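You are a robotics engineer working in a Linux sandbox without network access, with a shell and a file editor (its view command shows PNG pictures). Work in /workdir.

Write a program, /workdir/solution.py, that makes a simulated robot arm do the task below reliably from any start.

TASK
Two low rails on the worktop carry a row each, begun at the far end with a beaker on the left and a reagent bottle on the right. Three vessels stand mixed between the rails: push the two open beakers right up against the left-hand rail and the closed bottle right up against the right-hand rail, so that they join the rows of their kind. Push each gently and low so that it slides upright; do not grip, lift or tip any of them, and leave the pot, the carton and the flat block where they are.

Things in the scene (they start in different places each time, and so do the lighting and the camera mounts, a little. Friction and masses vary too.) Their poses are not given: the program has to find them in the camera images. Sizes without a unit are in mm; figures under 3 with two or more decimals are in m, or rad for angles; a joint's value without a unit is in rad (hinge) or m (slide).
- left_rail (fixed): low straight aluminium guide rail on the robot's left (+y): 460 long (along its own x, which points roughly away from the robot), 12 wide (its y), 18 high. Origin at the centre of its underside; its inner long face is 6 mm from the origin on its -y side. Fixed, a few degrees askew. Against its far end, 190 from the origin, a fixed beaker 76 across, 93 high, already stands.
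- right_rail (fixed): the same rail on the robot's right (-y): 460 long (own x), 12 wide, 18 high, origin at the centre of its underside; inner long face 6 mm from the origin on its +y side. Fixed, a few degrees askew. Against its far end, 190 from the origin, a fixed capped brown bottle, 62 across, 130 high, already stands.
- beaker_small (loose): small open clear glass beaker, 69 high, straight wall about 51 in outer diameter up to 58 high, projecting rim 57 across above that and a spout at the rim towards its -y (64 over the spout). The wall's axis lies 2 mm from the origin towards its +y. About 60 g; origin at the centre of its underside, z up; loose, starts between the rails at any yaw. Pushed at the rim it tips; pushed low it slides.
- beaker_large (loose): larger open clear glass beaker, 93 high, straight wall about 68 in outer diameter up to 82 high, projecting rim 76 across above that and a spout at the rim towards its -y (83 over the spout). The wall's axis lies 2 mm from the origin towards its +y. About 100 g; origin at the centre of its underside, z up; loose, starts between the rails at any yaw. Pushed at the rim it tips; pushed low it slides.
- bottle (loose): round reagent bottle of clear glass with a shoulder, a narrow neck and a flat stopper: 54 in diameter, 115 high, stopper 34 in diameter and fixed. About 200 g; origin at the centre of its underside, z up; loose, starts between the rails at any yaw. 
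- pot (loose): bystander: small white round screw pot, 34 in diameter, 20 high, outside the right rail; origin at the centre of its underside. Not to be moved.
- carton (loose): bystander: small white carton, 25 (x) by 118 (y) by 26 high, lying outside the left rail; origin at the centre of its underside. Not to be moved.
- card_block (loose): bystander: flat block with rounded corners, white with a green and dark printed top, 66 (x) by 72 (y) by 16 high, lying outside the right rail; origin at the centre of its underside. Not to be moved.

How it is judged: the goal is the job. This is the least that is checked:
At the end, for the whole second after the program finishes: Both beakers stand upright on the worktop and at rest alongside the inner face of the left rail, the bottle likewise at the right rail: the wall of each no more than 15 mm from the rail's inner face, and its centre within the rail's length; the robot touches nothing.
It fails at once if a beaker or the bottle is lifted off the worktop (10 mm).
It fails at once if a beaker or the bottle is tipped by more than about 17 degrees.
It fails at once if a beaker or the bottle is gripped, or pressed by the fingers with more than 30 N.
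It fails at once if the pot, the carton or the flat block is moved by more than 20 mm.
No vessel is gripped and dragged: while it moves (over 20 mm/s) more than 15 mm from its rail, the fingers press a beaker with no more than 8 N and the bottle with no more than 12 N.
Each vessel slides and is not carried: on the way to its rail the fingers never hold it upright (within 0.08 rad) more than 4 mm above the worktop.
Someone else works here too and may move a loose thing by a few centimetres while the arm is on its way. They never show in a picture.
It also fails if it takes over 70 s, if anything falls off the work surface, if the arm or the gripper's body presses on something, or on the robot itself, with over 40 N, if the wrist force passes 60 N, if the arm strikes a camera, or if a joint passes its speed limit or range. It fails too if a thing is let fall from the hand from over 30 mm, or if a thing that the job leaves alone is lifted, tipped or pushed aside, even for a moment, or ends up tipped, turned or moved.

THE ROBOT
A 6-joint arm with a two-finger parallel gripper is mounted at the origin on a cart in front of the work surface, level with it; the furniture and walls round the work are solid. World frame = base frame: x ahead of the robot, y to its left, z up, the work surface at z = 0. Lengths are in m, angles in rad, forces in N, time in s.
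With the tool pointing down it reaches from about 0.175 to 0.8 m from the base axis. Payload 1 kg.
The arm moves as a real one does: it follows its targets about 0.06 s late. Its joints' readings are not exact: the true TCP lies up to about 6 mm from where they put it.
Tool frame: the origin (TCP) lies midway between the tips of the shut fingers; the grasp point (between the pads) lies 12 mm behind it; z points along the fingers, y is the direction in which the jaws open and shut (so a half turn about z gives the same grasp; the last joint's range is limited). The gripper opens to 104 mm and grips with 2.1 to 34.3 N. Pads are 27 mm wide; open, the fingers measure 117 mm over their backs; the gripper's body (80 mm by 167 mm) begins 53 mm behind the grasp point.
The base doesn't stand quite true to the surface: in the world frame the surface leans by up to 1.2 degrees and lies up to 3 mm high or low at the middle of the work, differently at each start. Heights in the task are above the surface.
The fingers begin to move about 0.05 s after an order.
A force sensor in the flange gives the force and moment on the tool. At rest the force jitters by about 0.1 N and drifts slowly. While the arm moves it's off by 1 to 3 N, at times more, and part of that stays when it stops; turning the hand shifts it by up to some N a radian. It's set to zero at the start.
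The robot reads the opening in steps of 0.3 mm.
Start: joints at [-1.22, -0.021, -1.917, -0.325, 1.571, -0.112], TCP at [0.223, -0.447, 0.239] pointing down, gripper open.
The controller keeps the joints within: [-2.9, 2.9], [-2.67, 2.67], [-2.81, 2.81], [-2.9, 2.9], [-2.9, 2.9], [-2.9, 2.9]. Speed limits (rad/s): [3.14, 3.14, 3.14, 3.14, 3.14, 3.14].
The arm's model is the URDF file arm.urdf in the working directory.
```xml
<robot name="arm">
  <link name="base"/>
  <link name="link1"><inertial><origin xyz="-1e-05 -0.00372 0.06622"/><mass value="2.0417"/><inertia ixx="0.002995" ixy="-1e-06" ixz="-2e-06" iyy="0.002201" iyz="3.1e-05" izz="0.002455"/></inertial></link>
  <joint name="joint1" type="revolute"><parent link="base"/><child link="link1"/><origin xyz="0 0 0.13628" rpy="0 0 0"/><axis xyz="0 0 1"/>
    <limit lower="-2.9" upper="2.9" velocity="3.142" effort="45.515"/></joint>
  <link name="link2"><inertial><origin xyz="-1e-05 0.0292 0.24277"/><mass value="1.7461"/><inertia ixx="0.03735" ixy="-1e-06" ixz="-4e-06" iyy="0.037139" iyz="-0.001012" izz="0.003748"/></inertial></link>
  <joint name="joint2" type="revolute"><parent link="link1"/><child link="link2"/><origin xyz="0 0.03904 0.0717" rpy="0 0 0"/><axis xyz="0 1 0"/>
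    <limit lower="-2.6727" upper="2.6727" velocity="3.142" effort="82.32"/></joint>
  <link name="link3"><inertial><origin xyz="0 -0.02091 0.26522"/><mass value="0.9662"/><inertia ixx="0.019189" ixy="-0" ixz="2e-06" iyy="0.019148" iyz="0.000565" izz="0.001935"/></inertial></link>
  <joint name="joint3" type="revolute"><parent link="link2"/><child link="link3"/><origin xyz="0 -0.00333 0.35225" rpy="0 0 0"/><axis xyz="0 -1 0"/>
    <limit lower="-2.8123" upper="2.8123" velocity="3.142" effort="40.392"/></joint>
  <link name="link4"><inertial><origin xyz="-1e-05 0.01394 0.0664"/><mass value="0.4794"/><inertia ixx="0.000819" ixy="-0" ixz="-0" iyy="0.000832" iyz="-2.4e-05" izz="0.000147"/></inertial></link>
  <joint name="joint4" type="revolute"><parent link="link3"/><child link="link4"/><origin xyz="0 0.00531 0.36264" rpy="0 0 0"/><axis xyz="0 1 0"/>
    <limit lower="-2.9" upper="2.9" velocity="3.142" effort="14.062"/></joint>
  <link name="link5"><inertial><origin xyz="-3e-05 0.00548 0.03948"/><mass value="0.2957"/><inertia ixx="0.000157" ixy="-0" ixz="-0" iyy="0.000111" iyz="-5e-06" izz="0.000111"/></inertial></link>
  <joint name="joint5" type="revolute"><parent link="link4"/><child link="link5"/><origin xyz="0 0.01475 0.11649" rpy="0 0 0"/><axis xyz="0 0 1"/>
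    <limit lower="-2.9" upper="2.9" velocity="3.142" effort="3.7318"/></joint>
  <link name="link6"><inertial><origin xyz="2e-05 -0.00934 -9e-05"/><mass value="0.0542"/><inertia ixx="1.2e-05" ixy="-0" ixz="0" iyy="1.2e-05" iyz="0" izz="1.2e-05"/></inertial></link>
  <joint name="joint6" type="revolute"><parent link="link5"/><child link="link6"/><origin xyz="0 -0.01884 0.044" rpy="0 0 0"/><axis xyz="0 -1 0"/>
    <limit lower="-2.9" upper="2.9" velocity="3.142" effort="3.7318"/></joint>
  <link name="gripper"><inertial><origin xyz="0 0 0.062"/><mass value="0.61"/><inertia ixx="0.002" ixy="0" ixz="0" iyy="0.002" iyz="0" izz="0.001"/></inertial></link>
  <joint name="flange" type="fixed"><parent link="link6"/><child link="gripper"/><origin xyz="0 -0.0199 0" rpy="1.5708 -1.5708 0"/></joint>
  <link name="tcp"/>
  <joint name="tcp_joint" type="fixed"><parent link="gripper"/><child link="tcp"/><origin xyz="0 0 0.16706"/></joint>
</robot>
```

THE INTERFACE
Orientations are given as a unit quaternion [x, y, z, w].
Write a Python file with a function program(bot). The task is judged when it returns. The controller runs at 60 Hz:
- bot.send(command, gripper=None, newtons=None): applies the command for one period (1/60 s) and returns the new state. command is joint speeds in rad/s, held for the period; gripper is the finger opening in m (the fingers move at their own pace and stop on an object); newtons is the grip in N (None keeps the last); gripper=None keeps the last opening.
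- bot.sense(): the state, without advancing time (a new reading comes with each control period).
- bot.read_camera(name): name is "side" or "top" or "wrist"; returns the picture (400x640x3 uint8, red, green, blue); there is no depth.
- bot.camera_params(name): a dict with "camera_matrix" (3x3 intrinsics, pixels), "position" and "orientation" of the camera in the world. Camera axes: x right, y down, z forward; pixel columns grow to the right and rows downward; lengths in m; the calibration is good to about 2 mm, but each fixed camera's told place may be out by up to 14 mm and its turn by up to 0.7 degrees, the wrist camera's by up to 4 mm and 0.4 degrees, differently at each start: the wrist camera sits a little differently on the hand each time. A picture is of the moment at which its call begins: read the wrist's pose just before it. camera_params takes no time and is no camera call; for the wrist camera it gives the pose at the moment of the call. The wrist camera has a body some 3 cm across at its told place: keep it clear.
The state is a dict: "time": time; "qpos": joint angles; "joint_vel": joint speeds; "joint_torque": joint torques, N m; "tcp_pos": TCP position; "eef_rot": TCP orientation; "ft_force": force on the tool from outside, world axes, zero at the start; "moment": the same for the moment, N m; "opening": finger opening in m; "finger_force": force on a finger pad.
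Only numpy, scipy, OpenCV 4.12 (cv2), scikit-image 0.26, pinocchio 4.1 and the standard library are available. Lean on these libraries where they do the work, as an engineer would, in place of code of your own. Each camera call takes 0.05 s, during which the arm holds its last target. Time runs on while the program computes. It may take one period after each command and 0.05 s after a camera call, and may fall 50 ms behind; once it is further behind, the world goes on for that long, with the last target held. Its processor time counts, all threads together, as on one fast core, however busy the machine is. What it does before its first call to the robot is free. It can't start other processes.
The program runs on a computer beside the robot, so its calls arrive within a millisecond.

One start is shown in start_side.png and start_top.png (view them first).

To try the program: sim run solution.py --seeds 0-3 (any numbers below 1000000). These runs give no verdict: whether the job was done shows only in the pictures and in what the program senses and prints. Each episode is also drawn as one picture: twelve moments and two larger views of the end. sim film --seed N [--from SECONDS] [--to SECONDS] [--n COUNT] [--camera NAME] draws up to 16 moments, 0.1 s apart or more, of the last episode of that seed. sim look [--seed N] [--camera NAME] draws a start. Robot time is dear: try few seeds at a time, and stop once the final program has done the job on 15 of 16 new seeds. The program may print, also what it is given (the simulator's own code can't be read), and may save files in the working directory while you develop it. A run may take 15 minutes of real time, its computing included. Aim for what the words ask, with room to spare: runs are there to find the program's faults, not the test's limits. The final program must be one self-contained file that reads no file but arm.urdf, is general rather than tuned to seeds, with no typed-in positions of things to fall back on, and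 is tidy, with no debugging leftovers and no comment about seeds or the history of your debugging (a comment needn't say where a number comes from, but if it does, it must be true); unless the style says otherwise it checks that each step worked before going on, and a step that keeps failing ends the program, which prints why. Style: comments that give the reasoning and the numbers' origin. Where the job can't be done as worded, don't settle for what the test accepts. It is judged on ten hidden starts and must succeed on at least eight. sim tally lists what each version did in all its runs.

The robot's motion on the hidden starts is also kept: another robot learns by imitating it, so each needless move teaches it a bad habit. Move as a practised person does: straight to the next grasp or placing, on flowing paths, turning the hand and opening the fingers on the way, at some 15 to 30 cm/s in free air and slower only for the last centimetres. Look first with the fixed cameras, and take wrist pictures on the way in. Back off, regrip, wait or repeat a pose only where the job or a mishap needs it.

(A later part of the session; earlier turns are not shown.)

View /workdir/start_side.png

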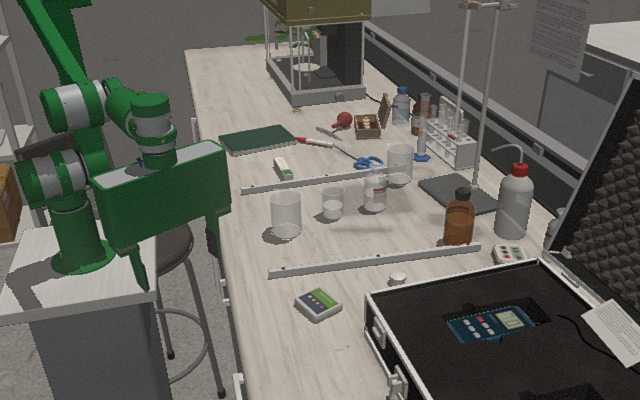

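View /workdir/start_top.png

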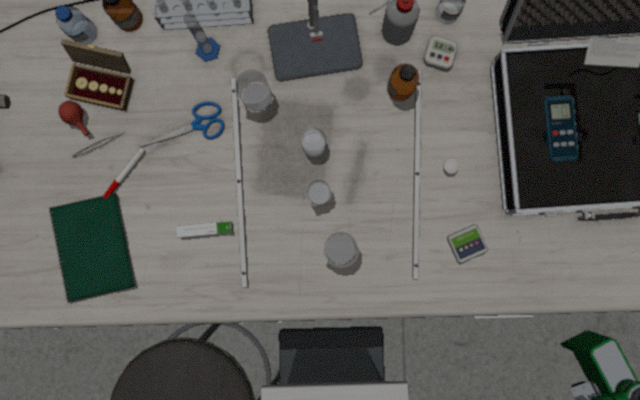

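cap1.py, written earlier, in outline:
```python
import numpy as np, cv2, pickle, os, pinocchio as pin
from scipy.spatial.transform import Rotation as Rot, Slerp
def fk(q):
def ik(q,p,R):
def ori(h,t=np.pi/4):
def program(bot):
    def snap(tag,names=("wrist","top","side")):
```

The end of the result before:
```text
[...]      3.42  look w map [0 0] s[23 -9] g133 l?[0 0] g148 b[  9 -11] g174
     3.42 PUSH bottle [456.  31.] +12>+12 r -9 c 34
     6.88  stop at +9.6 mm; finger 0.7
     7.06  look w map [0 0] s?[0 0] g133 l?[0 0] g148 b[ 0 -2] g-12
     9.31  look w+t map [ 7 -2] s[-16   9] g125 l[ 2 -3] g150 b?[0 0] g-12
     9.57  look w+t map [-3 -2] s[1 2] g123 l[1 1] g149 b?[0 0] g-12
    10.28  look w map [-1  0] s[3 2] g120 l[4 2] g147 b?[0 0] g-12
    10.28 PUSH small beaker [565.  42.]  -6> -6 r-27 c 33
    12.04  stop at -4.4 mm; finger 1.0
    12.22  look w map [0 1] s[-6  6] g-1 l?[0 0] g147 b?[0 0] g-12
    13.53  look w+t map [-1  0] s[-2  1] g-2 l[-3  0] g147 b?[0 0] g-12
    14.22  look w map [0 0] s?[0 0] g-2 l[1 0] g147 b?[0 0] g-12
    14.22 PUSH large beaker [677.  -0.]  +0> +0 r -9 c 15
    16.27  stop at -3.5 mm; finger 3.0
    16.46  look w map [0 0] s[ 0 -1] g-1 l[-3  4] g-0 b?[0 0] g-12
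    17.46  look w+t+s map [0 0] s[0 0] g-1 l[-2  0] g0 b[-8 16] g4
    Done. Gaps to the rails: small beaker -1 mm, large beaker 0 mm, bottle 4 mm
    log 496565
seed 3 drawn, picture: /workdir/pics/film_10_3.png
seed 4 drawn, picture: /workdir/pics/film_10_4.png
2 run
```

```bash
cd /workdir; cat > show.py <<'E'
import pickle,sys,cv2,numpy as np,solution as s
d=pickle.load(open('runs/%s.pkl'%sys.argv[1],'rb'));V=s.make_vessels();S=s.Site();S.pivot=d['pivot'];T=[]
class B:
    def __init__(b,p):b.p=p
    def camera_params(b,n):return b.p['p']
    def sense(b):return b.p['s']
    def read_camera(b,n):return b.p['im']
for p in d['pics']:
    if 'x' not in p or (p['n']!='wrist' and len(sys.argv)<3):continue
    S.x=p['x'];pic=s.Picture(B(p),p['n']);P=S.camera(pic);im=np.uint8((p['im']/255.)**.8*255).copy();txt='%.2f v%.2f '%(p['s']['time'],np.abs(p['s']['joint_vel']).max())
    for v,xy in zip(V,p['xy']):
        for u in s.project(P,v.points+np.r_[xy,0]):cv2.circle(im,tuple(np.int32(np.clip(u,-99,999).round())),1,(255,0,0),-1)
        sc,b=v.refine([(P,pic)],xy);txt+='%s%.2f/%.2f '%(v.name[0],v.match(P,pic.sharp,xy[None])[0],sc)
    for u in s.project(P,S.screws(S.x)):cv2.circle(im,tuple(np.int32(np.clip(u,-99,999).round())),2,(255,255,0),-1)
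    cv2.putText(im,txt,(5,392),0,.55,(255,255,255));T.append(im)
while len(T)%3:T.append(T[0]*0)
cv2.imwrite('w.png',np.vstack([np.hstack(T[i:i+3]) for i in range(0,len(T),3)])[...,::-1])
E
python show.py 496565
```

View /workdir/w.png

View /workdir/pics/film_10_4.png

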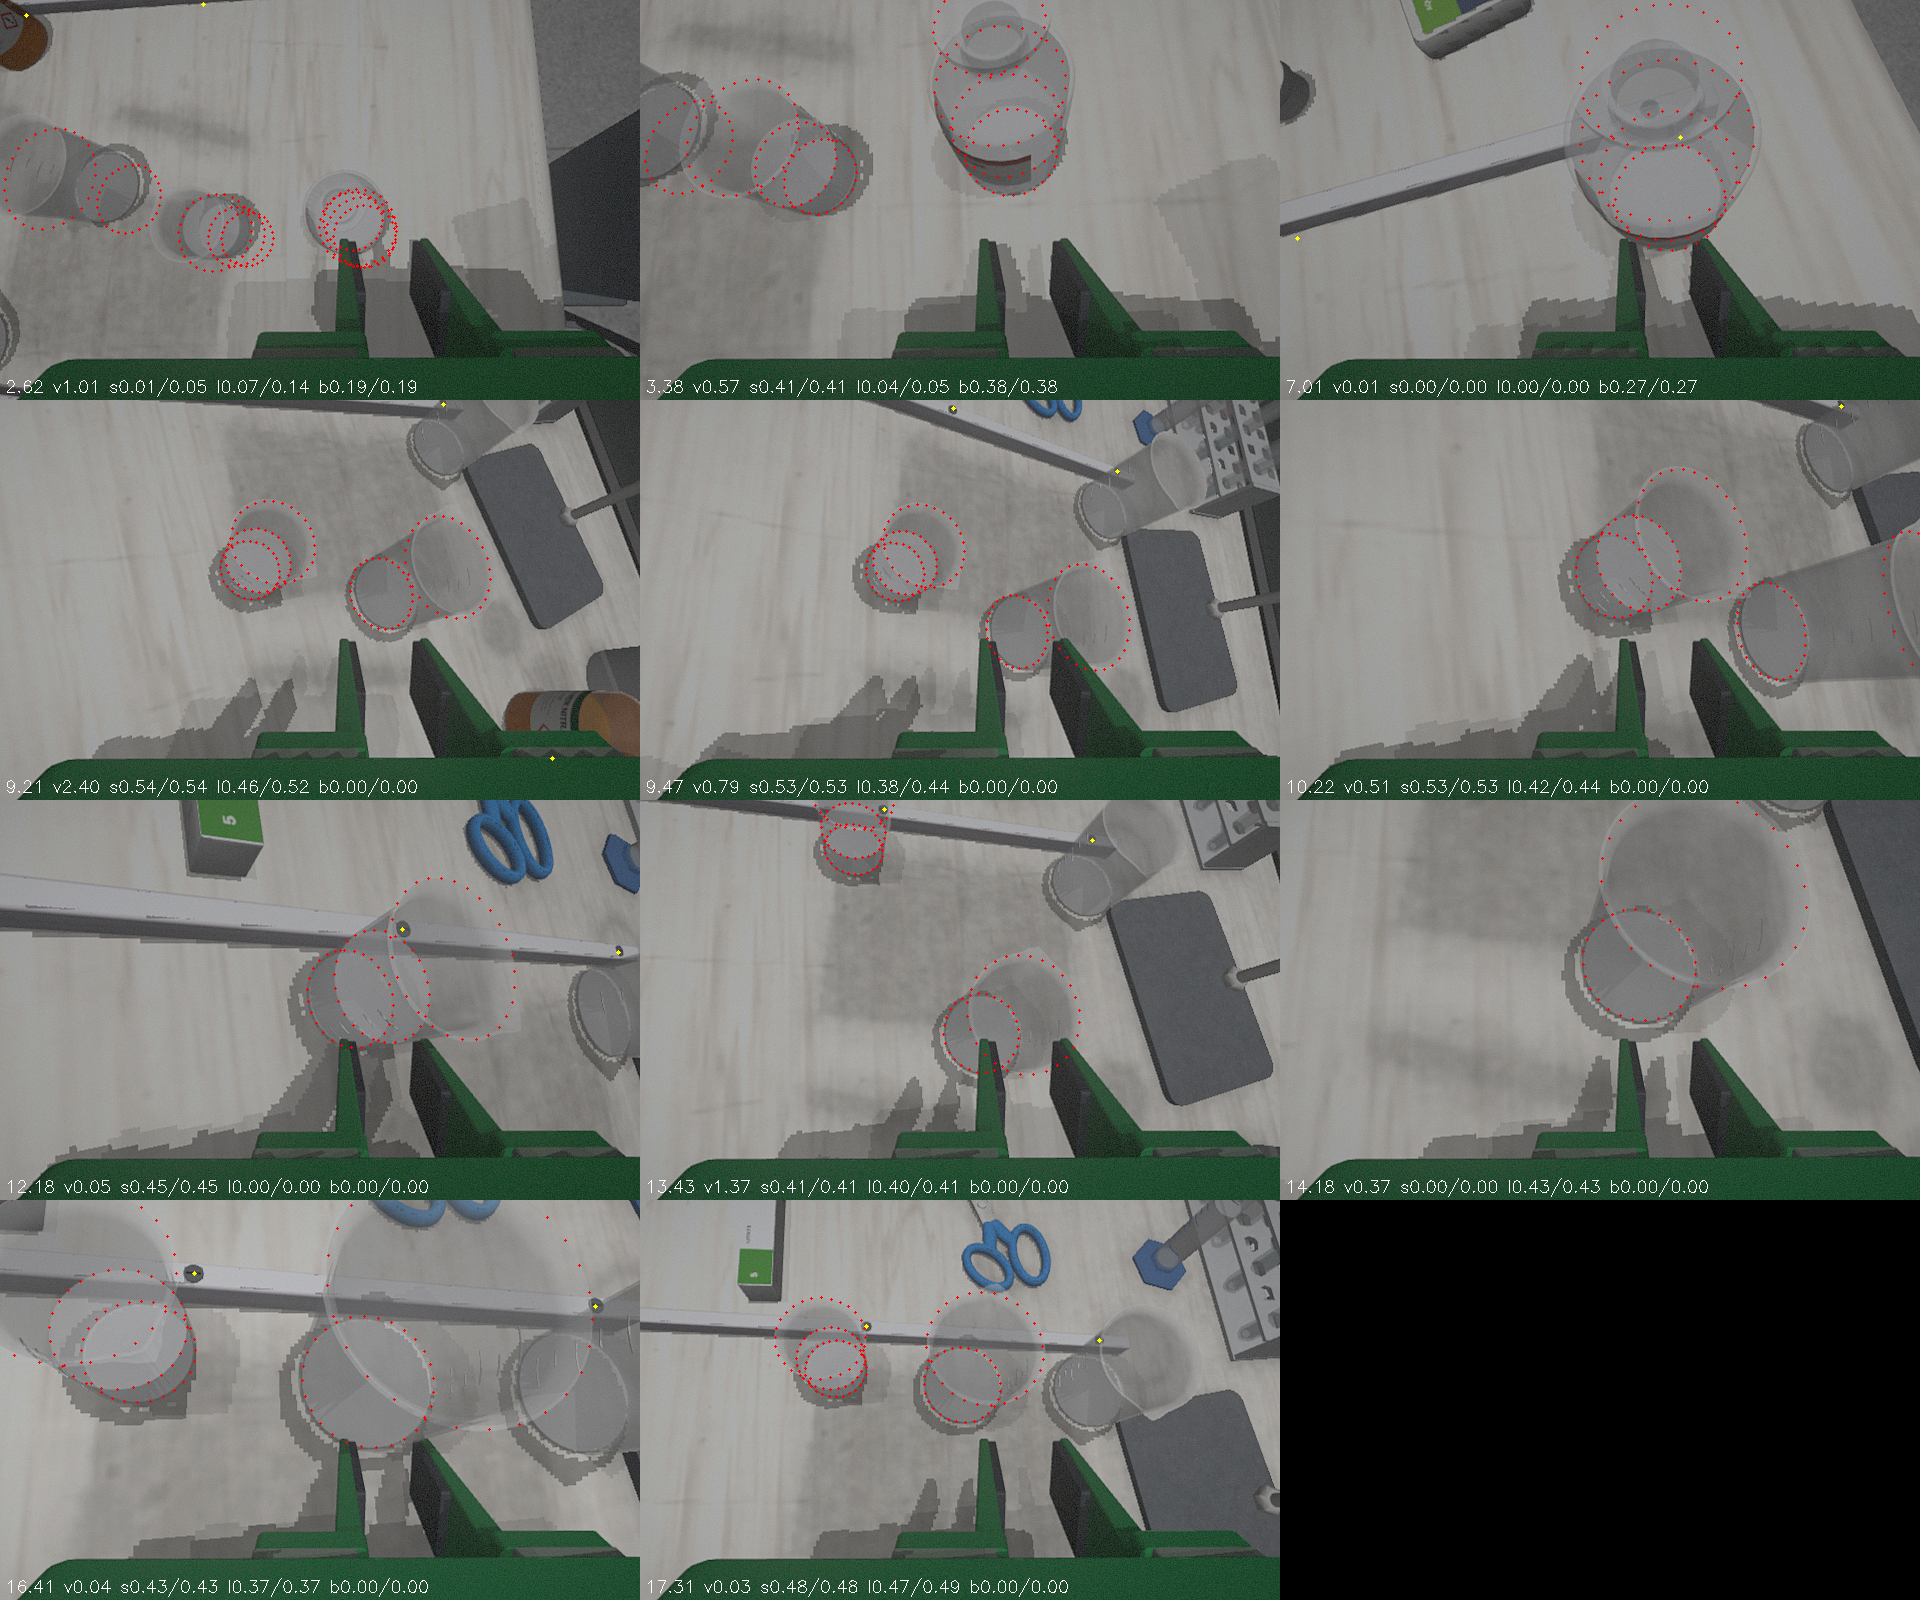

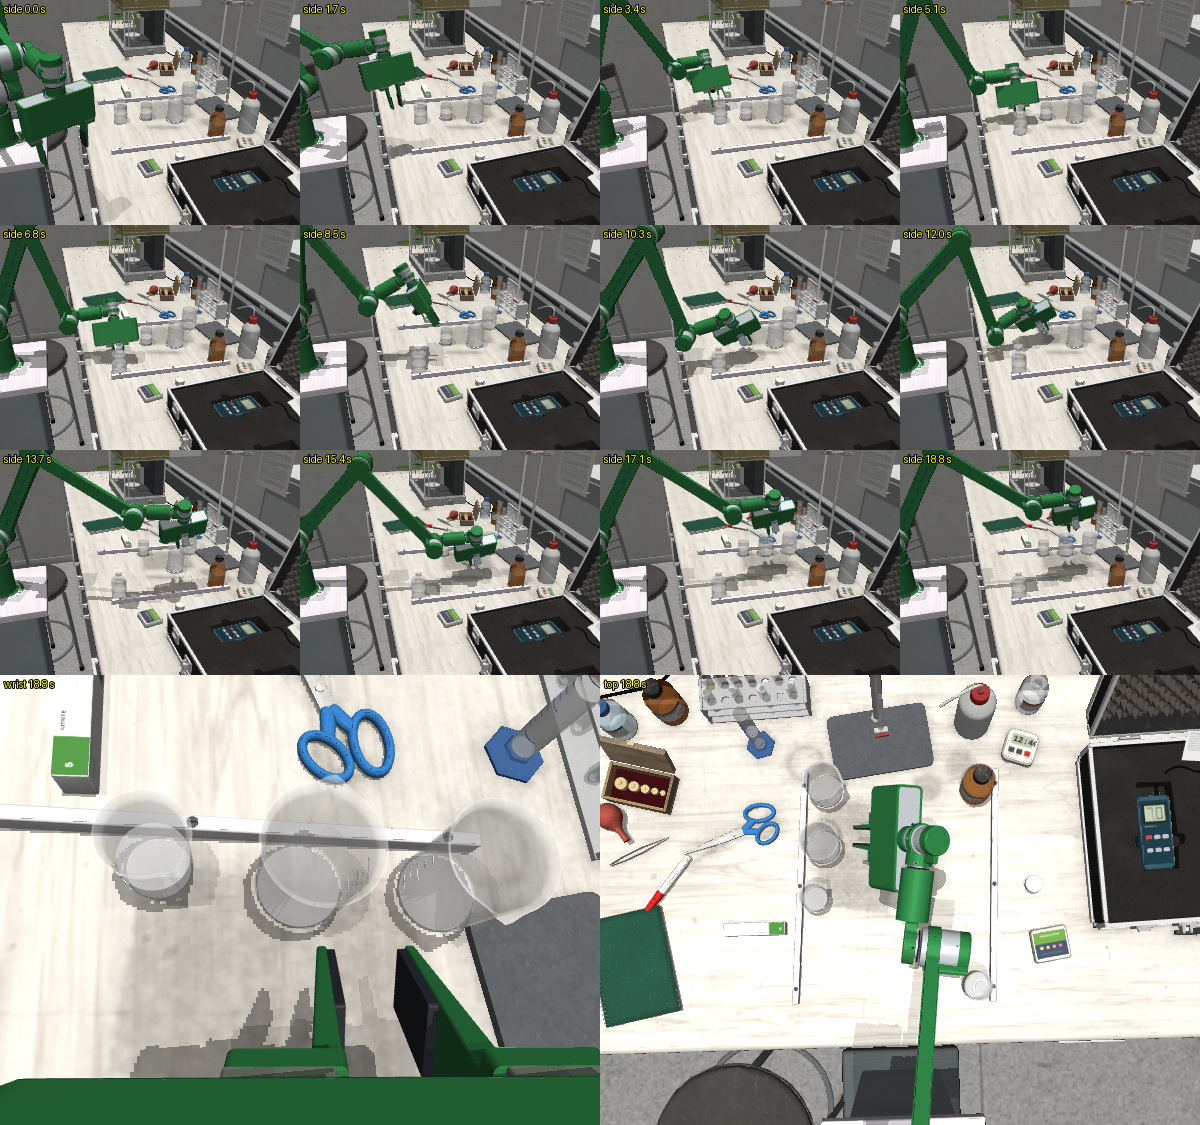

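```bash
cd /workdir; cat > forces.py <<'E'
import pickle,sys,cv2,numpy as np
rows=[]
for n in sys.argv[1:]:
    d=pickle.load(open('runs/%s.pkl'%n,'rb'));L=d['log'];row=[]
    for a,b,h in d['ev'][:3]:
        im=np.full((260,640,3),255,np.uint8);S=[l[0] for l in L[a-30:b+25]]
        u=np.array([np.cos(h),np.sin(h),0]);F=np.array([s['ft_force'] for s in S]);F-=F[25:45].mean(0);P=np.array([s['tcp_pos'] for s in S]);t=np.array([s['time'] for s in S])
        for y in range(-2,7):cv2.line(im,(0,190-y*30),(640,190-y*30),(220,220,220) if y else (150,150,150))
        for y,c in((-F@u,(0,0,255)),(F[:,2],(255,150,0)),(np.array([s['finger_force'] for s in S]),(0,160,0)),(np.gradient(P@u,t)*40,(0,0,0))):
            cv2.polylines(im,[np.int32(np.c_[(t-t[0])*140,190-30*y])],False,c,1,16)
        x=int((L[b-1][0]['time']-t[0])*140);cv2.line(im,(x,0),(x,260),(200,0,200));cv2.putText(im,n,(5,15),0,.5,(0,0,0));row.append(im)
    while len(row)<3:row.append(row[0]*0)
    rows.append(np.hstack(row))
cv2.imwrite('t.png',np.vstack(rows))
E
python forces.py 457452 496565; python show.py 457452
```

View /workdir/t.png

View /workdir/w.png

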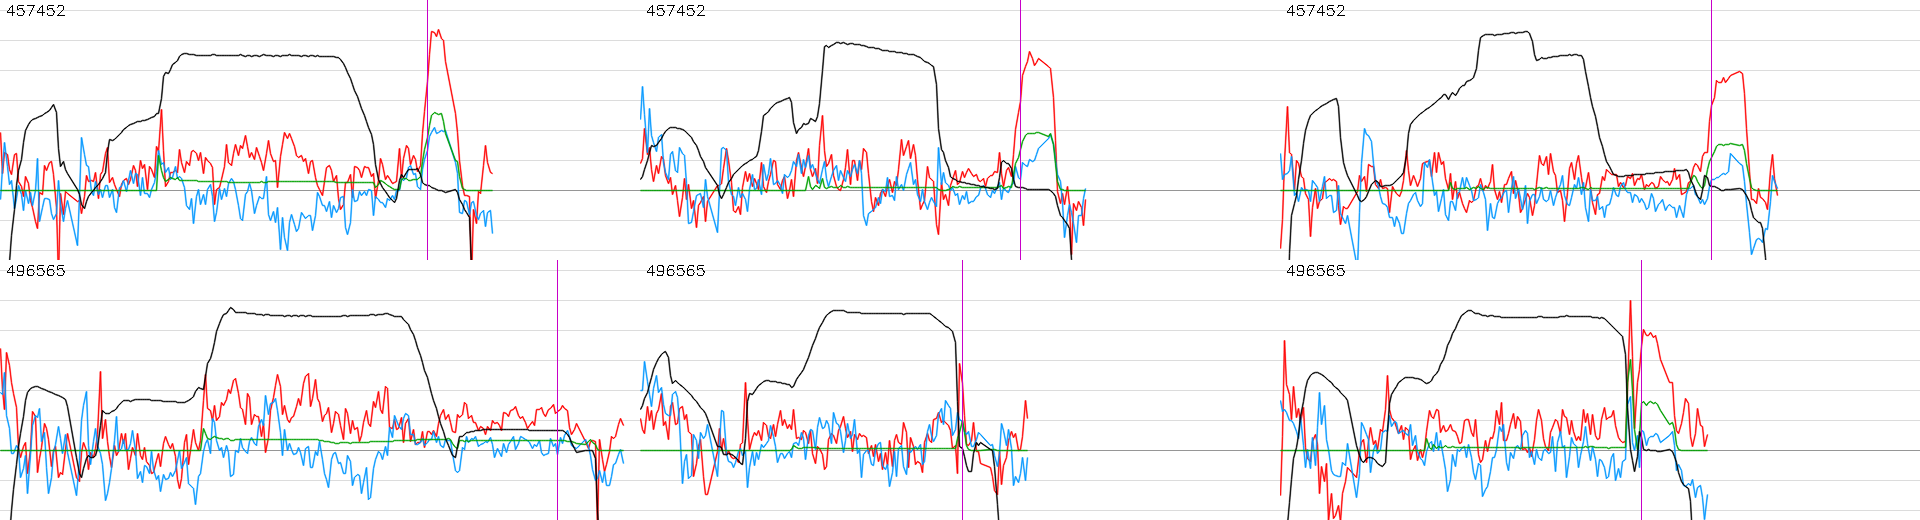

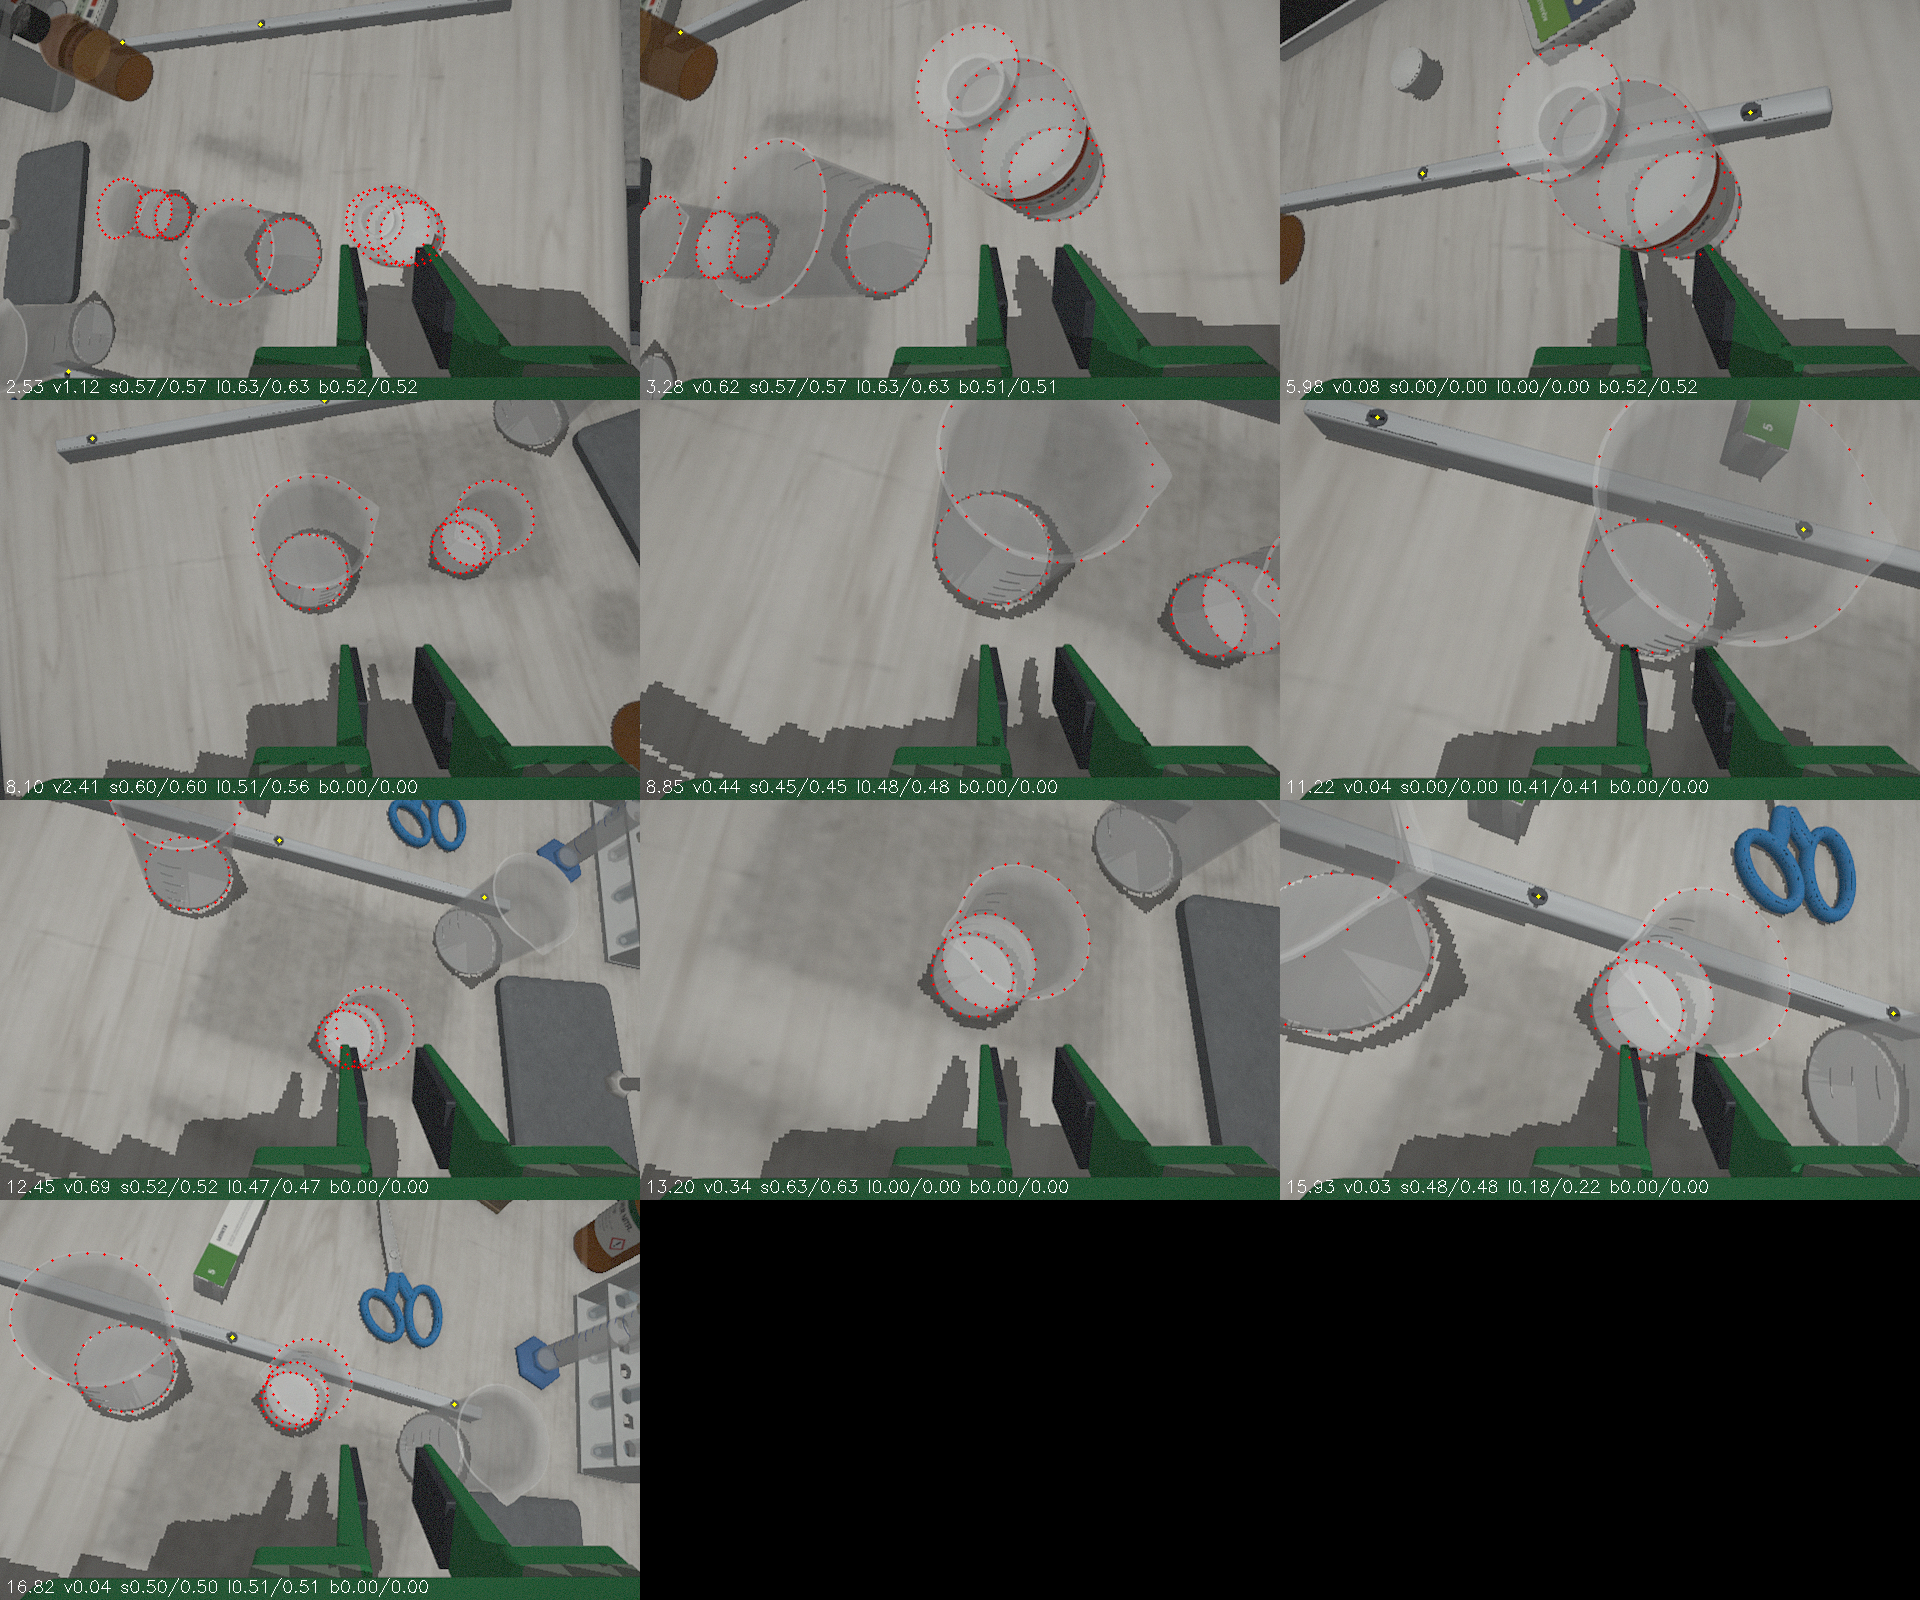

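```bash
cd /workdir; cat > trk.py <<'E'
import pickle,sys,numpy as np
from cap1 import fk
np.set_printoptions(precision=1,suppress=True,linewidth=200)
d=pickle.load(open('runs/%s.pkl'%sys.argv[1],'rb'));L=d['log'];a,b,h=d['ev'][int(sys.argv[2])]
q=d['pics'][1]['s']['qpos']+np.cumsum([l[1] for l in L],0)/60;u=np.array([np.cos(h),np.sin(h),0])
e=fk(q[b-1])[0]
for i in list(range(a-12,b-36,4))+list(range(b-36,b+10)):
    s=L[i][0];print('%.2f cmd %.1f act %.1f dz %.1f v %.0f F %.1f ff %.1f'%(s['time'],(fk(q[i])[0]-e)@u*1e3,(s['tcp_pos']-e)@u*1e3,(s['tcp_pos']-fk(q[i])[0])[2]*1e3,(s['tcp_pos']-L[i-1][0]['tcp_pos'])@u*6e4,-s['ft_force']@u,s['finger_force']),(s['qpos']-q[i])*1e3,s['joint_torque'][0].round(1))
E
python trk.py 496565 2; python trk.py 457452 1
```

```text
13.99 cmd -171.9 act -176.3 dz 17.4 v 64 F -2.0 ff 0.0 [ -5.6 -23.9  13.8  29.2   2.1  -4.9] 0.6
14.06 cmd -168.8 act -172.3 dz 15.4 v 57 F -2.8 ff 0.0 [ -4.5 -22.4  10.3  24.9   2.   -4.1] 0.6
14.12 cmd -167.0 act -168.8 dz 12.5 v 49 F -3.8 ff 0.0 [ -2.2 -18.8   6.9  18.4   1.9  -2.7] 0.6
14.24 cmd -166.3 act -164.1 dz 4.6 v 148 F -2.3 ff 0.0 [ 3.2 -6.2  2.6  4.9  2.  -0.7] -0.7
14.31 cmd -165.9 act -164.6 dz 9.2 v -9 F -1.8 ff 0.0 [  2.5 -12.5   3.6   4.6   2.2  -0.9] 0.6
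14.38 cmd -164.9 act -165.1 dz 7.3 v -9 F -1.1 ff 0.0 [ 0.3 -9.8  3.4  4.9  1.7 -1.4] 0.6
14.44 cmd -162.9 act -165.9 dz 5.0 v -15 F -0.0 ff 0.0 [-4.  -5.2  4.2  2.2  1.6 -2.7] 2.0
14.51 cmd -159.9 act -163.9 dz 3.5 v 50 F -0.5 ff 0.0 [-5.1 -1.8  5.3 -0.2  1.3 -3.7] 1.0
14.57 cmd -156.6 act -160.2 dz 3.1 v 59 F -1.1 ff 0.0 [-4.5 -0.5  5.8 -1.4  1.3 -4.1] 0.8
14.64 cmd -153.3 act -156.1 dz 3.2 v 61 F -1.4 ff 0.0 [-3.4 -0.6  5.9 -1.8  1.4 -4.2] 0.7
14.71 cmd -149.9 act -152.2 dz 3.2 v 58 F -1.6 ff 0.0 [-2.6 -0.6  5.7 -1.7  1.5 -4.2] 0.7
14.78 cmd -146.1 act -148.4 dz 3.1 v 58 F -0.3 ff 0.0 [-2.7 -0.6  5.8 -1.3  1.5 -4.8] 1.0
14.84 cmd -141.2 act -144.2 dz 3.0 v 69 F -0.8 ff 0.1 [-3.8 -0.5  6.2 -0.1  1.5 -6.1] 1.2
14.91 cmd -134.9 act -138.8 dz 2.9 v 89 F -0.5 ff 0.1 [-5.2 -0.5  6.5  1.4  1.7 -7.8] 1.3
14.97 cmd -127.7 act -132.0 dz 2.8 v 107 F -1.2 ff 0.1 [-6.  -0.5  6.5  2.2  2.  -8.8] 1.1
15.04 cmd -120.3 act -124.4 dz 2.7 v 116 F -0.4 ff 0.1 [-5.9 -0.5  6.2  2.4  2.4 -9.2] 0.9
15.11 cmd -113.0 act -116.8 dz 2.6 v 113 F -1.5 ff 0.1 [-5.6 -0.6  5.8  2.4  2.6 -9.2] 0.8
15.18 cmd -105.6 act -109.3 dz 2.6 v 112 F -1.4 ff 0.1 [-5.5 -0.7  5.5  2.3  2.5 -9.3] 0.8
15.24 cmd -98.2 act -101.8 dz 2.5 v 111 F -0.1 ff 0.1 [-5.4 -0.8  5.2  2.1  2.4 -9.2] 0.8
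15.31 cmd -90.8 act -94.5 dz 2.5 v 110 F -1.1 ff 0.1 [-5.5 -0.9  4.9  2.   2.3 -9.2] 0.8
15.38 cmd -83.5 act -87.1 dz 2.5 v 111 F -0.7 ff 0.1 [-5.6 -1.   4.7  1.9  2.3 -9.2] 0.8
15.44 cmd -76.1 act -79.7 dz 2.5 v 110 F -1.4 ff 0.1 [-5.6 -1.1  4.4  1.7  2.3 -9.2] 0.8
15.51 cmd -68.7 act -72.4 dz 2.5 v 110 F -1.0 ff 0.1 [-5.7 -1.2  4.2  1.6  2.4 -9.3] 0.8
15.57 cmd -61.3 act -65.0 dz 2.5 v 111 F -1.0 ff 0.1 [-5.8 -1.4  3.9  1.4  2.4 -9.2] 0.8
15.64 cmd -54.0 act -57.6 dz 2.5 v 110 F -0.6 ff 0.1 [-5.8 -1.5  3.7  1.3  2.5 -9.2] 0.8
15.69 cmd -48.4 act -52.1 dz 2.6 v 111 F -0.8 ff 0.1 [-5.9 -1.6  3.5  1.2  2.5 -9.2] 0.8
15.71 cmd -46.6 act -50.2 dz 2.5 v 111 F -0.0 ff 0.1 [-5.9 -1.6  3.3  1.1  2.5 -9.2] 0.8
15.72 cmd -44.7 act -48.4 dz 2.5 v 111 F -0.3 ff 0.1 [-5.9 -1.7  3.2  1.1  2.6 -9.2] 0.8
15.74 cmd -42.9 act -46.5 dz 2.5 v 112 F -0.3 ff 0.1 [-5.9 -1.7  3.   1.   2.6 -9.2] 0.8
15.76 cmd -41.0 act -44.7 dz 2.4 v 112 F -0.9 ff 0.1 [-5.9 -1.7  2.8  0.9  2.6 -9.2] 0.8
15.78 cmd -39.2 act -42.8 dz 2.4 v 111 F -0.4 ff 0.1 [-5.9 -1.8  2.6  0.9  2.7 -9.2] 0.8
15.79 cmd -37.3 act -40.9 dz 2.3 v 111 F -0.8 ff 0.1 [-5.9 -1.8  2.4  0.8  2.7 -9.2] 0.8
15.81 cmd -35.5 act -39.1 dz 2.3 v 111 F -1.1 ff 0.1 [-5.9 -1.9  2.1  0.7  2.8 -9.2] 0.8
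15.82 cmd -33.6 act -37.2 dz 2.2 v 111 F -0.9 ff 0.1 [-5.9 -1.9  1.8  0.7  2.8 -9.2] 0.8
15.84 cmd -31.8 act -35.4 dz 2.1 v 111 F -1.1 ff 0.1 [-6.  -2.   1.5  0.6  2.9 -9.2] 0.8
15.86 cmd -29.9 act -33.5 dz 2.1 v 111 F -0.1 ff 0.1 [-6.  -2.   1.2  0.6  2.9 -9.2] 0.8
15.88 cmd -28.1 act -31.7 dz 1.9 v 111 F -0.5 ff 0.1 [-6.  -2.   0.9  0.5  2.9 -9.2] 0.8
15.89 cmd -26.3 act -29.8 dz 1.8 v 111 F -0.2 ff 0.1 [-5.9 -2.1  0.7  0.6  2.9 -9.2] 0.8
15.91 cmd -24.4 act -28.0 dz 1.8 v 111 F -0.9 ff 0.1 [-5.9 -2.1  0.5  0.6  2.9 -9.2] 0.8
15.93 cmd -22.6 act -26.1 dz 1.7 v 111 F -0.2 ff 0.1 [-5.9 -2.1  0.4  0.6  2.9 -9.2] 0.8
15.94 cmd -20.7 act -24.3 dz 1.7 v 111 F -0.9 ff 0.1 [-5.9 -2.1  0.3  0.5  2.8 -9.2] 0.8
15.96 cmd -18.9 act -22.4 dz 1.7 v 110 F -1.0 ff 0.1 [-5.9 -2.1  0.3  0.5  2.8 -9.2] 0.8
15.97 cmd -17.1 act -20.6 dz 1.8 v 110 F -1.0 ff 0.1 [-5.8 -2.1  0.4  0.4  2.7 -9.1] 0.8
15.99 cmd -15.3 act -18.8 dz 1.8 v 110 F -0.4 ff 0.1 [-5.7 -2.1  0.4  0.4  2.7 -9. ] 0.7
16.01 cmd -13.6 act -16.9 dz 1.8 v 110 F 0.0 ff 0.1 [-5.5 -2.1  0.5  0.3  2.7 -8.8] 0.7
16.02 cmd -12.0 act -15.1 dz 1.8 v 109 F -0.4 ff 0.1 [-5.3 -2.   0.5  0.1  2.7 -8.6] 0.6
16.04 cmd -10.4 act -13.3 dz 1.9 v 107 F -0.3 ff 0.1 [-4.9 -1.9  0.6 -0.1  2.6 -8.2] 0.6
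16.06 cmd -9.0 act -11.6 dz 1.9 v 105 F -0.3 ff 0.1 [-4.5 -1.8  0.8 -0.3  2.6 -7.9] 0.6
16.07 cmd -7.6 act -9.9 dz 1.9 v 103 F -0.1 ff 0.1 [-4.  -1.7  0.9 -0.6  2.6 -7.4] 0.6
16.09 cmd -6.4 act -8.2 dz 2.0 v 101 F -0.6 ff 0.1 [-3.3 -1.6  1.1 -1.   2.5 -6.8] 0.6
16.11 cmd -5.3 act -6.5 dz 2.0 v 99 F -1.0 ff 0.1 [-2.4 -1.5  1.3 -1.3  2.4 -6.3] 0.6
16.12 cmd -4.4 act -4.9 dz 2.1 v 97 F -1.1 ff 0.1 [-1.4 -1.3  1.5 -1.7  2.4 -5.6] 0.6
16.14 cmd -3.5 act -3.3 dz 2.1 v 95 F -1.1 ff 0.1 [-0.3 -1.2  1.7 -2.1  2.3 -5. ] 0.6
16.16 cmd -2.8 act -1.8 dz 2.2 v 93 F -1.1 ff 0.1 [ 1.  -1.   1.9 -2.5  2.2 -4.4] 0.6
16.18 cmd -2.2 act -0.7 dz 2.0 v 65 F 0.6 ff 2.3 [ 2.4 -0.9  2.1 -3.3 -0.3 -3.6] 0.6
16.19 cmd -1.7 act -0.6 dz 2.0 v 6 F 3.6 ff 3.0 [ 2.9 -1.   2.4 -4.3 -4.8 -3.8] 0.6
16.21 cmd -1.2 act -0.7 dz 2.3 v -5 F 1.7 ff 2.0 [ 2.1 -1.1  2.9 -4.1 -4.6 -7.4] 0.6
16.23 cmd -0.9 act -0.9 dz 2.5 v -12 F -0.7 ff 0.7 [ 0.4 -0.9  3.  -3.8 -1.4 -7. ] 0.6
16.24 cmd -0.6 act -1.3 dz 2.5 v -24 F 0.9 ff 0.0 [-1.  -0.7  3.  -3.9 -0.  -5.7] 4.4
16.26 cmd -0.3 act -1.1 dz 2.4 v 13 F 1.3 ff 0.5 [-1.  -0.6  3.1 -3.8 -0.4 -3.7] 3.0
16.27 cmd 0.0 act -0.8 dz 2.3 v 19 F 2.1 ff 1.5 [-0.7 -0.5  3.  -4.3 -1.4 -4.4] 0.8
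16.29 cmd -0.0 act -0.7 dz 2.3 v 2 F 2.6 ff 1.6 [-0.5 -0.4  3.3 -4.8 -2.  -4.5] 2.4
16.31 cmd -0.1 act -0.7 dz 2.3 v -2 F 2.4 ff 1.5 [-0.4 -0.2  3.5 -5.  -2.  -3.8] 2.8
16.32 cmd -0.2 act -0.7 dz 2.3 v 1 F 2.4 ff 1.6 [-0.2 -0.1  3.6 -5.2 -2.  -3.2] 2.5
16.34 cmd -0.4 act -0.7 dz 2.2 v 0 F 2.5 ff 1.6 [ 0.1  0.1  3.7 -5.4 -2.1 -2.6] 2.1
16.36 cmd -0.6 act -0.7 dz 2.2 v -0 F 2.4 ff 1.5 [ 0.5  0.4  3.8 -5.8 -2.1 -2. ] 1.7
16.38 cmd -1.0 act -0.7 dz 2.1 v 0 F 2.4 ff 1.6 [ 1.   0.8  4.  -6.4 -2.2 -1.3] 1.4
16.39 cmd -1.5 act -0.7 dz 2.0 v -1 F 2.2 ff 1.5 [ 1.8  1.3  4.2 -7.1 -2.2 -0.4] 1.1
16.41 cmd -2.1 act -0.8 dz 1.8 v -2 F 1.6 ff 1.3 [ 2.6  2.   4.5 -7.9 -1.9  0.7] 0.8
16.48 cmd -2.9 act -0.8 dz 1.5 v -4 F 0.9 ff 0.8 [ 3.   2.9  4.8 -7.5  0.8  0.8] 0.7
16.49 cmd -3.8 act -0.8 dz 1.2 v 1 F 0.8 ff 0.9 [ 4.3  4.1  5.3 -8.8  0.8  2. ] -0.0
8.67 cmd -140.5 act -148.0 dz 15.6 v 51 F 0.8 ff 0.0 [ -7.  -26.1  17.3  34.7 -10.6  -5.7] 0.5
8.73 cmd -138.0 act -144.8 dz 13.5 v 45 F 0.5 ff 0.0 [ -6.2 -24.4  13.4  29.9 -10.6  -2.4] 0.4
8.80 cmd -136.6 act -142.4 dz 10.7 v 31 F 0.6 ff 0.0 [ -5.  -20.4   9.4  22.5 -10.4  -0.4] 0.3
8.92 cmd -136.0 act -140.4 dz 3.2 v 59 F 1.2 ff 0.0 [ -3.6  -6.7   3.9   6.5 -10.3   1. ] 0.6
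8.98 cmd -135.7 act -140.6 dz 7.9 v -1 F 2.5 ff 0.0 [ -3.6 -13.5   5.9   7.5  -6.6  -0.2] 0.5
9.05 cmd -134.7 act -140.0 dz 6.4 v 14 F 0.3 ff 0.0 [ -4.5 -10.4   6.5   7.1  -6.3  -0.5] 0.6
9.12 cmd -132.7 act -138.7 dz 4.1 v 21 F 1.7 ff 0.0 [-6.4 -5.1  6.8  4.1 -5.6 -1.9] 0.6
9.18 cmd -129.7 act -137.1 dz 2.4 v 26 F 1.5 ff 0.0 [-9.  -1.   7.1  1.3 -4.8 -3.1] 0.6
9.25 cmd -126.4 act -134.5 dz 1.9 v 61 F 1.2 ff 0.0 [-10.3   0.8   7.6  -0.4  -4.3  -3.7] 0.9
9.32 cmd -123.1 act -130.1 dz 1.3 v 69 F 2.1 ff 0.0 [-8.7  2.   7.7 -0.6 -3.6 -3.9] 0.6
9.38 cmd -119.8 act -125.3 dz 0.7 v 74 F 1.4 ff 0.0 [-6.4  3.   7.3 -0.4 -3.4 -4. ] 0.6
9.45 cmd -116.2 act -120.2 dz 0.6 v 77 F 1.4 ff 0.0 [-3.6  3.1  7.4 -0.2 -3.  -4.3] -0.5
9.52 cmd -112.0 act -116.6 dz 0.9 v 51 F 1.8 ff 0.0 [-4.7  3.   8.2  0.8 -3.1 -5.3] 0.6
9.58 cmd -106.3 act -112.9 dz 1.1 v 57 F 1.7 ff 0.1 [-7.8  2.9  9.8  2.7 -3.7 -9.3] 0.7
9.65 cmd -99.4 act -108.9 dz 1.3 v 63 F 2.6 ff 0.1 [-12.9   2.8  10.9   4.4  -4.  -12.4] 2.9
9.72 cmd -91.8 act -101.6 dz 1.5 v 118 F 2.0 ff 0.1 [-13.6   2.5  11.3   5.5  -3.3 -12.1] 0.6
9.78 cmd -84.1 act -93.5 dz 1.6 v 123 F 1.1 ff 0.1 [-13.1   2.1  10.9   5.8  -3.2 -12.3] 0.6
9.85 cmd -76.4 act -85.4 dz 1.7 v 121 F 2.4 ff 0.1 [-12.5   1.7  10.6   5.7  -2.9  -7.1] 0.6
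9.92 cmd -68.7 act -77.3 dz 1.7 v 121 F 1.4 ff 0.1 [-11.8   1.4  10.3   5.7  -2.9  -8.2] 0.6
9.98 cmd -61.0 act -69.2 dz 1.8 v 120 F 2.3 ff 0.1 [-11.4   1.1  10.    5.7  -2.8  -8.8] 0.6
10.05 cmd -53.3 act -61.3 dz 1.8 v 118 F 0.8 ff 0.1 [-11.1   0.8   9.7   5.7  -2.7  -9.3] 0.6
10.12 cmd -45.6 act -53.5 dz 1.9 v 117 F 0.9 ff 0.1 [-11.    0.6   9.5   5.7  -2.7  -9.7] 0.6
10.18 cmd -38.0 act -45.8 dz 1.9 v 115 F 1.3 ff 0.1 [-11.2   0.4   9.2   5.7  -2.6 -10.1] 0.6
10.25 cmd -30.3 act -38.2 dz 1.9 v 114 F 2.2 ff 0.1 [-11.4   0.1   8.9   5.7  -2.5 -10.3] 0.7
10.32 cmd -22.8 act -30.6 dz 1.9 v 113 F 2.6 ff 0.1 [-11.5  -0.1   8.5   5.3  -2.4 -10.2] 0.6
10.38 cmd -16.4 act -23.2 dz 1.9 v 109 F 0.6 ff 0.1 [-9.9 -0.3  7.6  3.9 -2.2 -8.8] 0.6
10.45 cmd -11.9 act -16.1 dz 2.0 v 105 F 1.4 ff 0.1 [-5.3 -0.5  6.2  1.2 -2.1 -6.2] 0.6
10.50 cmd -9.8 act -11.5 dz 2.2 v 73 F -0.4 ff 0.0 [-1.2 -0.6  5.1 -0.9 -0.1 -4.3] -0.8
10.52 cmd -9.4 act -11.0 dz 2.1 v 30 F 1.3 ff 0.0 [-0.9 -0.7  4.9 -1.5 -1.2 -3.5] 0.2
10.53 cmd -9.0 act -10.4 dz 2.2 v 37 F 0.7 ff 0.0 [-0.6 -0.7  4.6 -2.  -0.6 -2.8] 0.5
10.55 cmd -8.6 act -9.9 dz 2.2 v 26 F 0.9 ff 0.0 [-0.4 -0.8  4.5 -2.5 -1.  -2.3] 0.1
10.57 cmd -8.3 act -9.5 dz 2.3 v 24 F 0.5 ff 0.0 [-0.3 -0.8  4.4 -2.9 -0.7 -1.9] 0.3
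10.58 cmd -8.0 act -9.3 dz 2.3 v 13 F 1.2 ff 0.1 [-0.3 -0.8  4.3 -3.2 -1.1 -1.7] 0.3
10.60 cmd -7.8 act -9.2 dz 2.3 v 10 F 1.4 ff 0.1 [-0.4 -0.8  4.3 -3.4 -1.3 -1.5] 0.5
10.62 cmd -7.5 act -9.0 dz 2.3 v 10 F 1.7 ff 0.1 [-0.6 -0.8  4.3 -3.5 -1.2 -1.4] 0.6
10.63 cmd -7.2 act -8.9 dz 2.3 v 8 F 1.2 ff 0.1 [-0.8 -0.9  4.3 -3.6 -1.3 -1.3] 0.6
10.65 cmd -7.0 act -8.7 dz 2.4 v 7 F 1.3 ff 0.1 [-1.1 -0.9  4.3 -3.6 -1.4 -1.3] 0.6
10.67 cmd -6.7 act -8.6 dz 2.4 v 7 F 1.7 ff 0.1 [-1.3 -0.9  4.3 -3.6 -1.4 -1.3] 0.6
10.68 cmd -6.4 act -8.5 dz 2.4 v 6 F 1.5 ff 0.1 [-1.6 -0.9  4.3 -3.6 -1.4 -1.3] 0.6
10.70 cmd -6.2 act -8.4 dz 2.4 v 5 F 1.6 ff 0.1 [-1.9 -1.   4.3 -3.6 -1.5 -1.3] 0.6
10.72 cmd -5.9 act -8.4 dz 2.4 v 5 F 1.8 ff 0.1 [-2.2 -1.   4.4 -3.6 -1.5 -1.3] 0.6
10.73 cmd -5.6 act -8.3 dz 2.4 v 5 F 1.6 ff 0.1 [-2.6 -1.   4.4 -3.6 -1.5 -1.3] 0.6
10.75 cmd -5.4 act -8.2 dz 2.4 v 4 F 1.5 ff 0.1 [-2.9 -1.   4.4 -3.6 -1.5 -1.3] 0.6
10.77 cmd -5.1 act -8.1 dz 2.4 v 4 F 1.6 ff 0.1 [-3.3 -1.1  4.4 -3.5 -1.6 -1.3] 0.6
10.78 cmd -4.8 act -8.1 dz 2.4 v 4 F 1.4 ff 0.1 [-3.6 -1.1  4.4 -3.5 -1.6 -1.3] 0.6
10.80 cmd -4.6 act -8.0 dz 2.4 v 3 F 1.4 ff 0.1 [-4.  -1.1  4.4 -3.5 -1.6 -1.3] 0.6
10.82 cmd -4.3 act -8.0 dz 2.5 v 3 F 1.4 ff 0.1 [-4.4 -1.1  4.3 -3.5 -1.6 -1.4] 0.6
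10.83 cmd -4.0 act -7.9 dz 2.5 v 2 F 1.2 ff 0.1 [-4.8 -1.2  4.3 -3.5 -1.7 -1.4] 0.6
10.85 cmd -3.7 act -7.9 dz 2.5 v 2 F 1.5 ff 0.1 [-5.3 -1.2  4.3 -3.5 -1.7 -1.4] 0.6
10.87 cmd -3.5 act -7.9 dz 2.5 v 2 F 1.6 ff 0.1 [-5.7 -1.2  4.3 -3.5 -1.7 -1.4] 0.6
10.88 cmd -3.2 act -7.8 dz 2.5 v 1 F 1.5 ff 0.1 [-6.1 -1.2  4.3 -3.5 -1.7 -1.4] 0.6
10.90 cmd -2.9 act -7.8 dz 2.5 v 1 F 1.7 ff 0.1 [-6.6 -1.3  4.3 -3.5 -1.7 -1.4] 0.6
10.92 cmd -2.7 act -7.8 dz 2.5 v 0 F 1.7 ff 0.1 [-7.1 -1.3  4.3 -3.5 -1.8 -1.4] 0.6
10.93 cmd -2.4 act -7.8 dz 2.5 v 3 F 2.3 ff 0.1 [-7.3 -1.3  4.4 -3.5 -2.3 -1.4] 1.6
10.95 cmd -2.1 act -7.5 dz 2.5 v 19 F 1.6 ff 0.1 [-7.2 -1.4  4.4 -3.5 -2.3 -1.6] 1.0
10.97 cmd -1.9 act -7.0 dz 2.6 v 27 F 1.2 ff 0.1 [-7.  -1.4  4.4 -3.5 -1.8 -1.6] 0.7
10.98 cmd -1.6 act -6.7 dz 2.6 v 22 F 1.7 ff 0.1 [-6.8 -1.4  4.4 -3.5 -2.1 -1.5] 0.6
11.00 cmd -1.3 act -6.3 dz 2.6 v 22 F 1.8 ff 0.1 [-6.6 -1.5  4.4 -3.5 -2.2 -1.5] 0.6
11.02 cmd -1.1 act -5.9 dz 2.6 v 23 F 1.5 ff 0.1 [-6.4 -1.5  4.4 -3.5 -2.  -1.5] 0.6
11.03 cmd -0.8 act -5.7 dz 2.5 v 12 F 2.3 ff 0.5 [-6.3 -1.5  4.4 -3.6 -2.9 -1.4] 0.7
11.05 cmd -0.5 act -5.6 dz 2.6 v 5 F 3.1 ff 0.9 [-6.3 -1.6  4.4 -3.9 -3.7 -1.4] 1.5
11.07 cmd -0.3 act -5.6 dz 2.6 v 2 F 3.6 ff 1.1 [-6.4 -1.6  4.6 -4.1 -4.6 -1.4] 1.9
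11.08 cmd 0.0 act -5.6 dz 2.6 v 2 F 4.0 ff 1.4 [-6.5 -1.6  4.8 -4.2 -5.4 -1.6] 2.2
11.10 cmd -0.0 act -5.5 dz 2.6 v 2 F 4.9 ff 1.6 [-6.2 -1.6  4.7 -4.9 -6.  -1.4] 2.5
11.12 cmd -0.1 act -5.5 dz 2.6 v 1 F 5.2 ff 1.8 [-5.8 -1.5  4.6 -5.6 -6.5 -1.7] 2.6
11.13 cmd -0.2 act -5.5 dz 2.5 v 0 F 5.3 ff 1.9 [-5.5 -1.4  4.6 -6.1 -6.7 -1.9] 2.7
11.15 cmd -0.4 act -5.5 dz 2.5 v 0 F 5.7 ff 1.9 [-5.2 -1.2  4.4 -6.6 -6.7 -1.6] 2.6
11.17 cmd -0.6 act -5.5 dz 2.4 v 0 F 5.5 ff 1.9 [-4.8 -1.   4.2 -7.3 -6.6 -0.9] 2.3
11.18 cmd -1.0 act -5.5 dz 2.3 v -0 F 5.2 ff 1.9 [-4.1 -0.7  4.  -8.3 -6.7 -0.2] 1.7
11.20 cmd -1.5 act -5.5 dz 2.2 v 0 F 5.3 ff 1.9 [-3.2 -0.3  3.6 -9.5 -6.5  0.9] 1.3
11.22 cmd -2.2 act -5.5 dz 2.0 v 0 F 5.4 ff 1.9 [ -2.2   0.3   3.2 -10.6  -6.1   2.3] 1.1
11.28 cmd -2.9 act -5.5 dz 1.6 v 1 F 5.2 ff 1.8 [ -1.9   1.1   2.7 -10.   -3.2   3.6] 1.3
11.30 cmd -3.9 act -5.5 dz 1.2 v 1 F 5.1 ff 1.9 [ -0.4   2.2   2.2 -12.2  -2.8   4.9] 0.8
```

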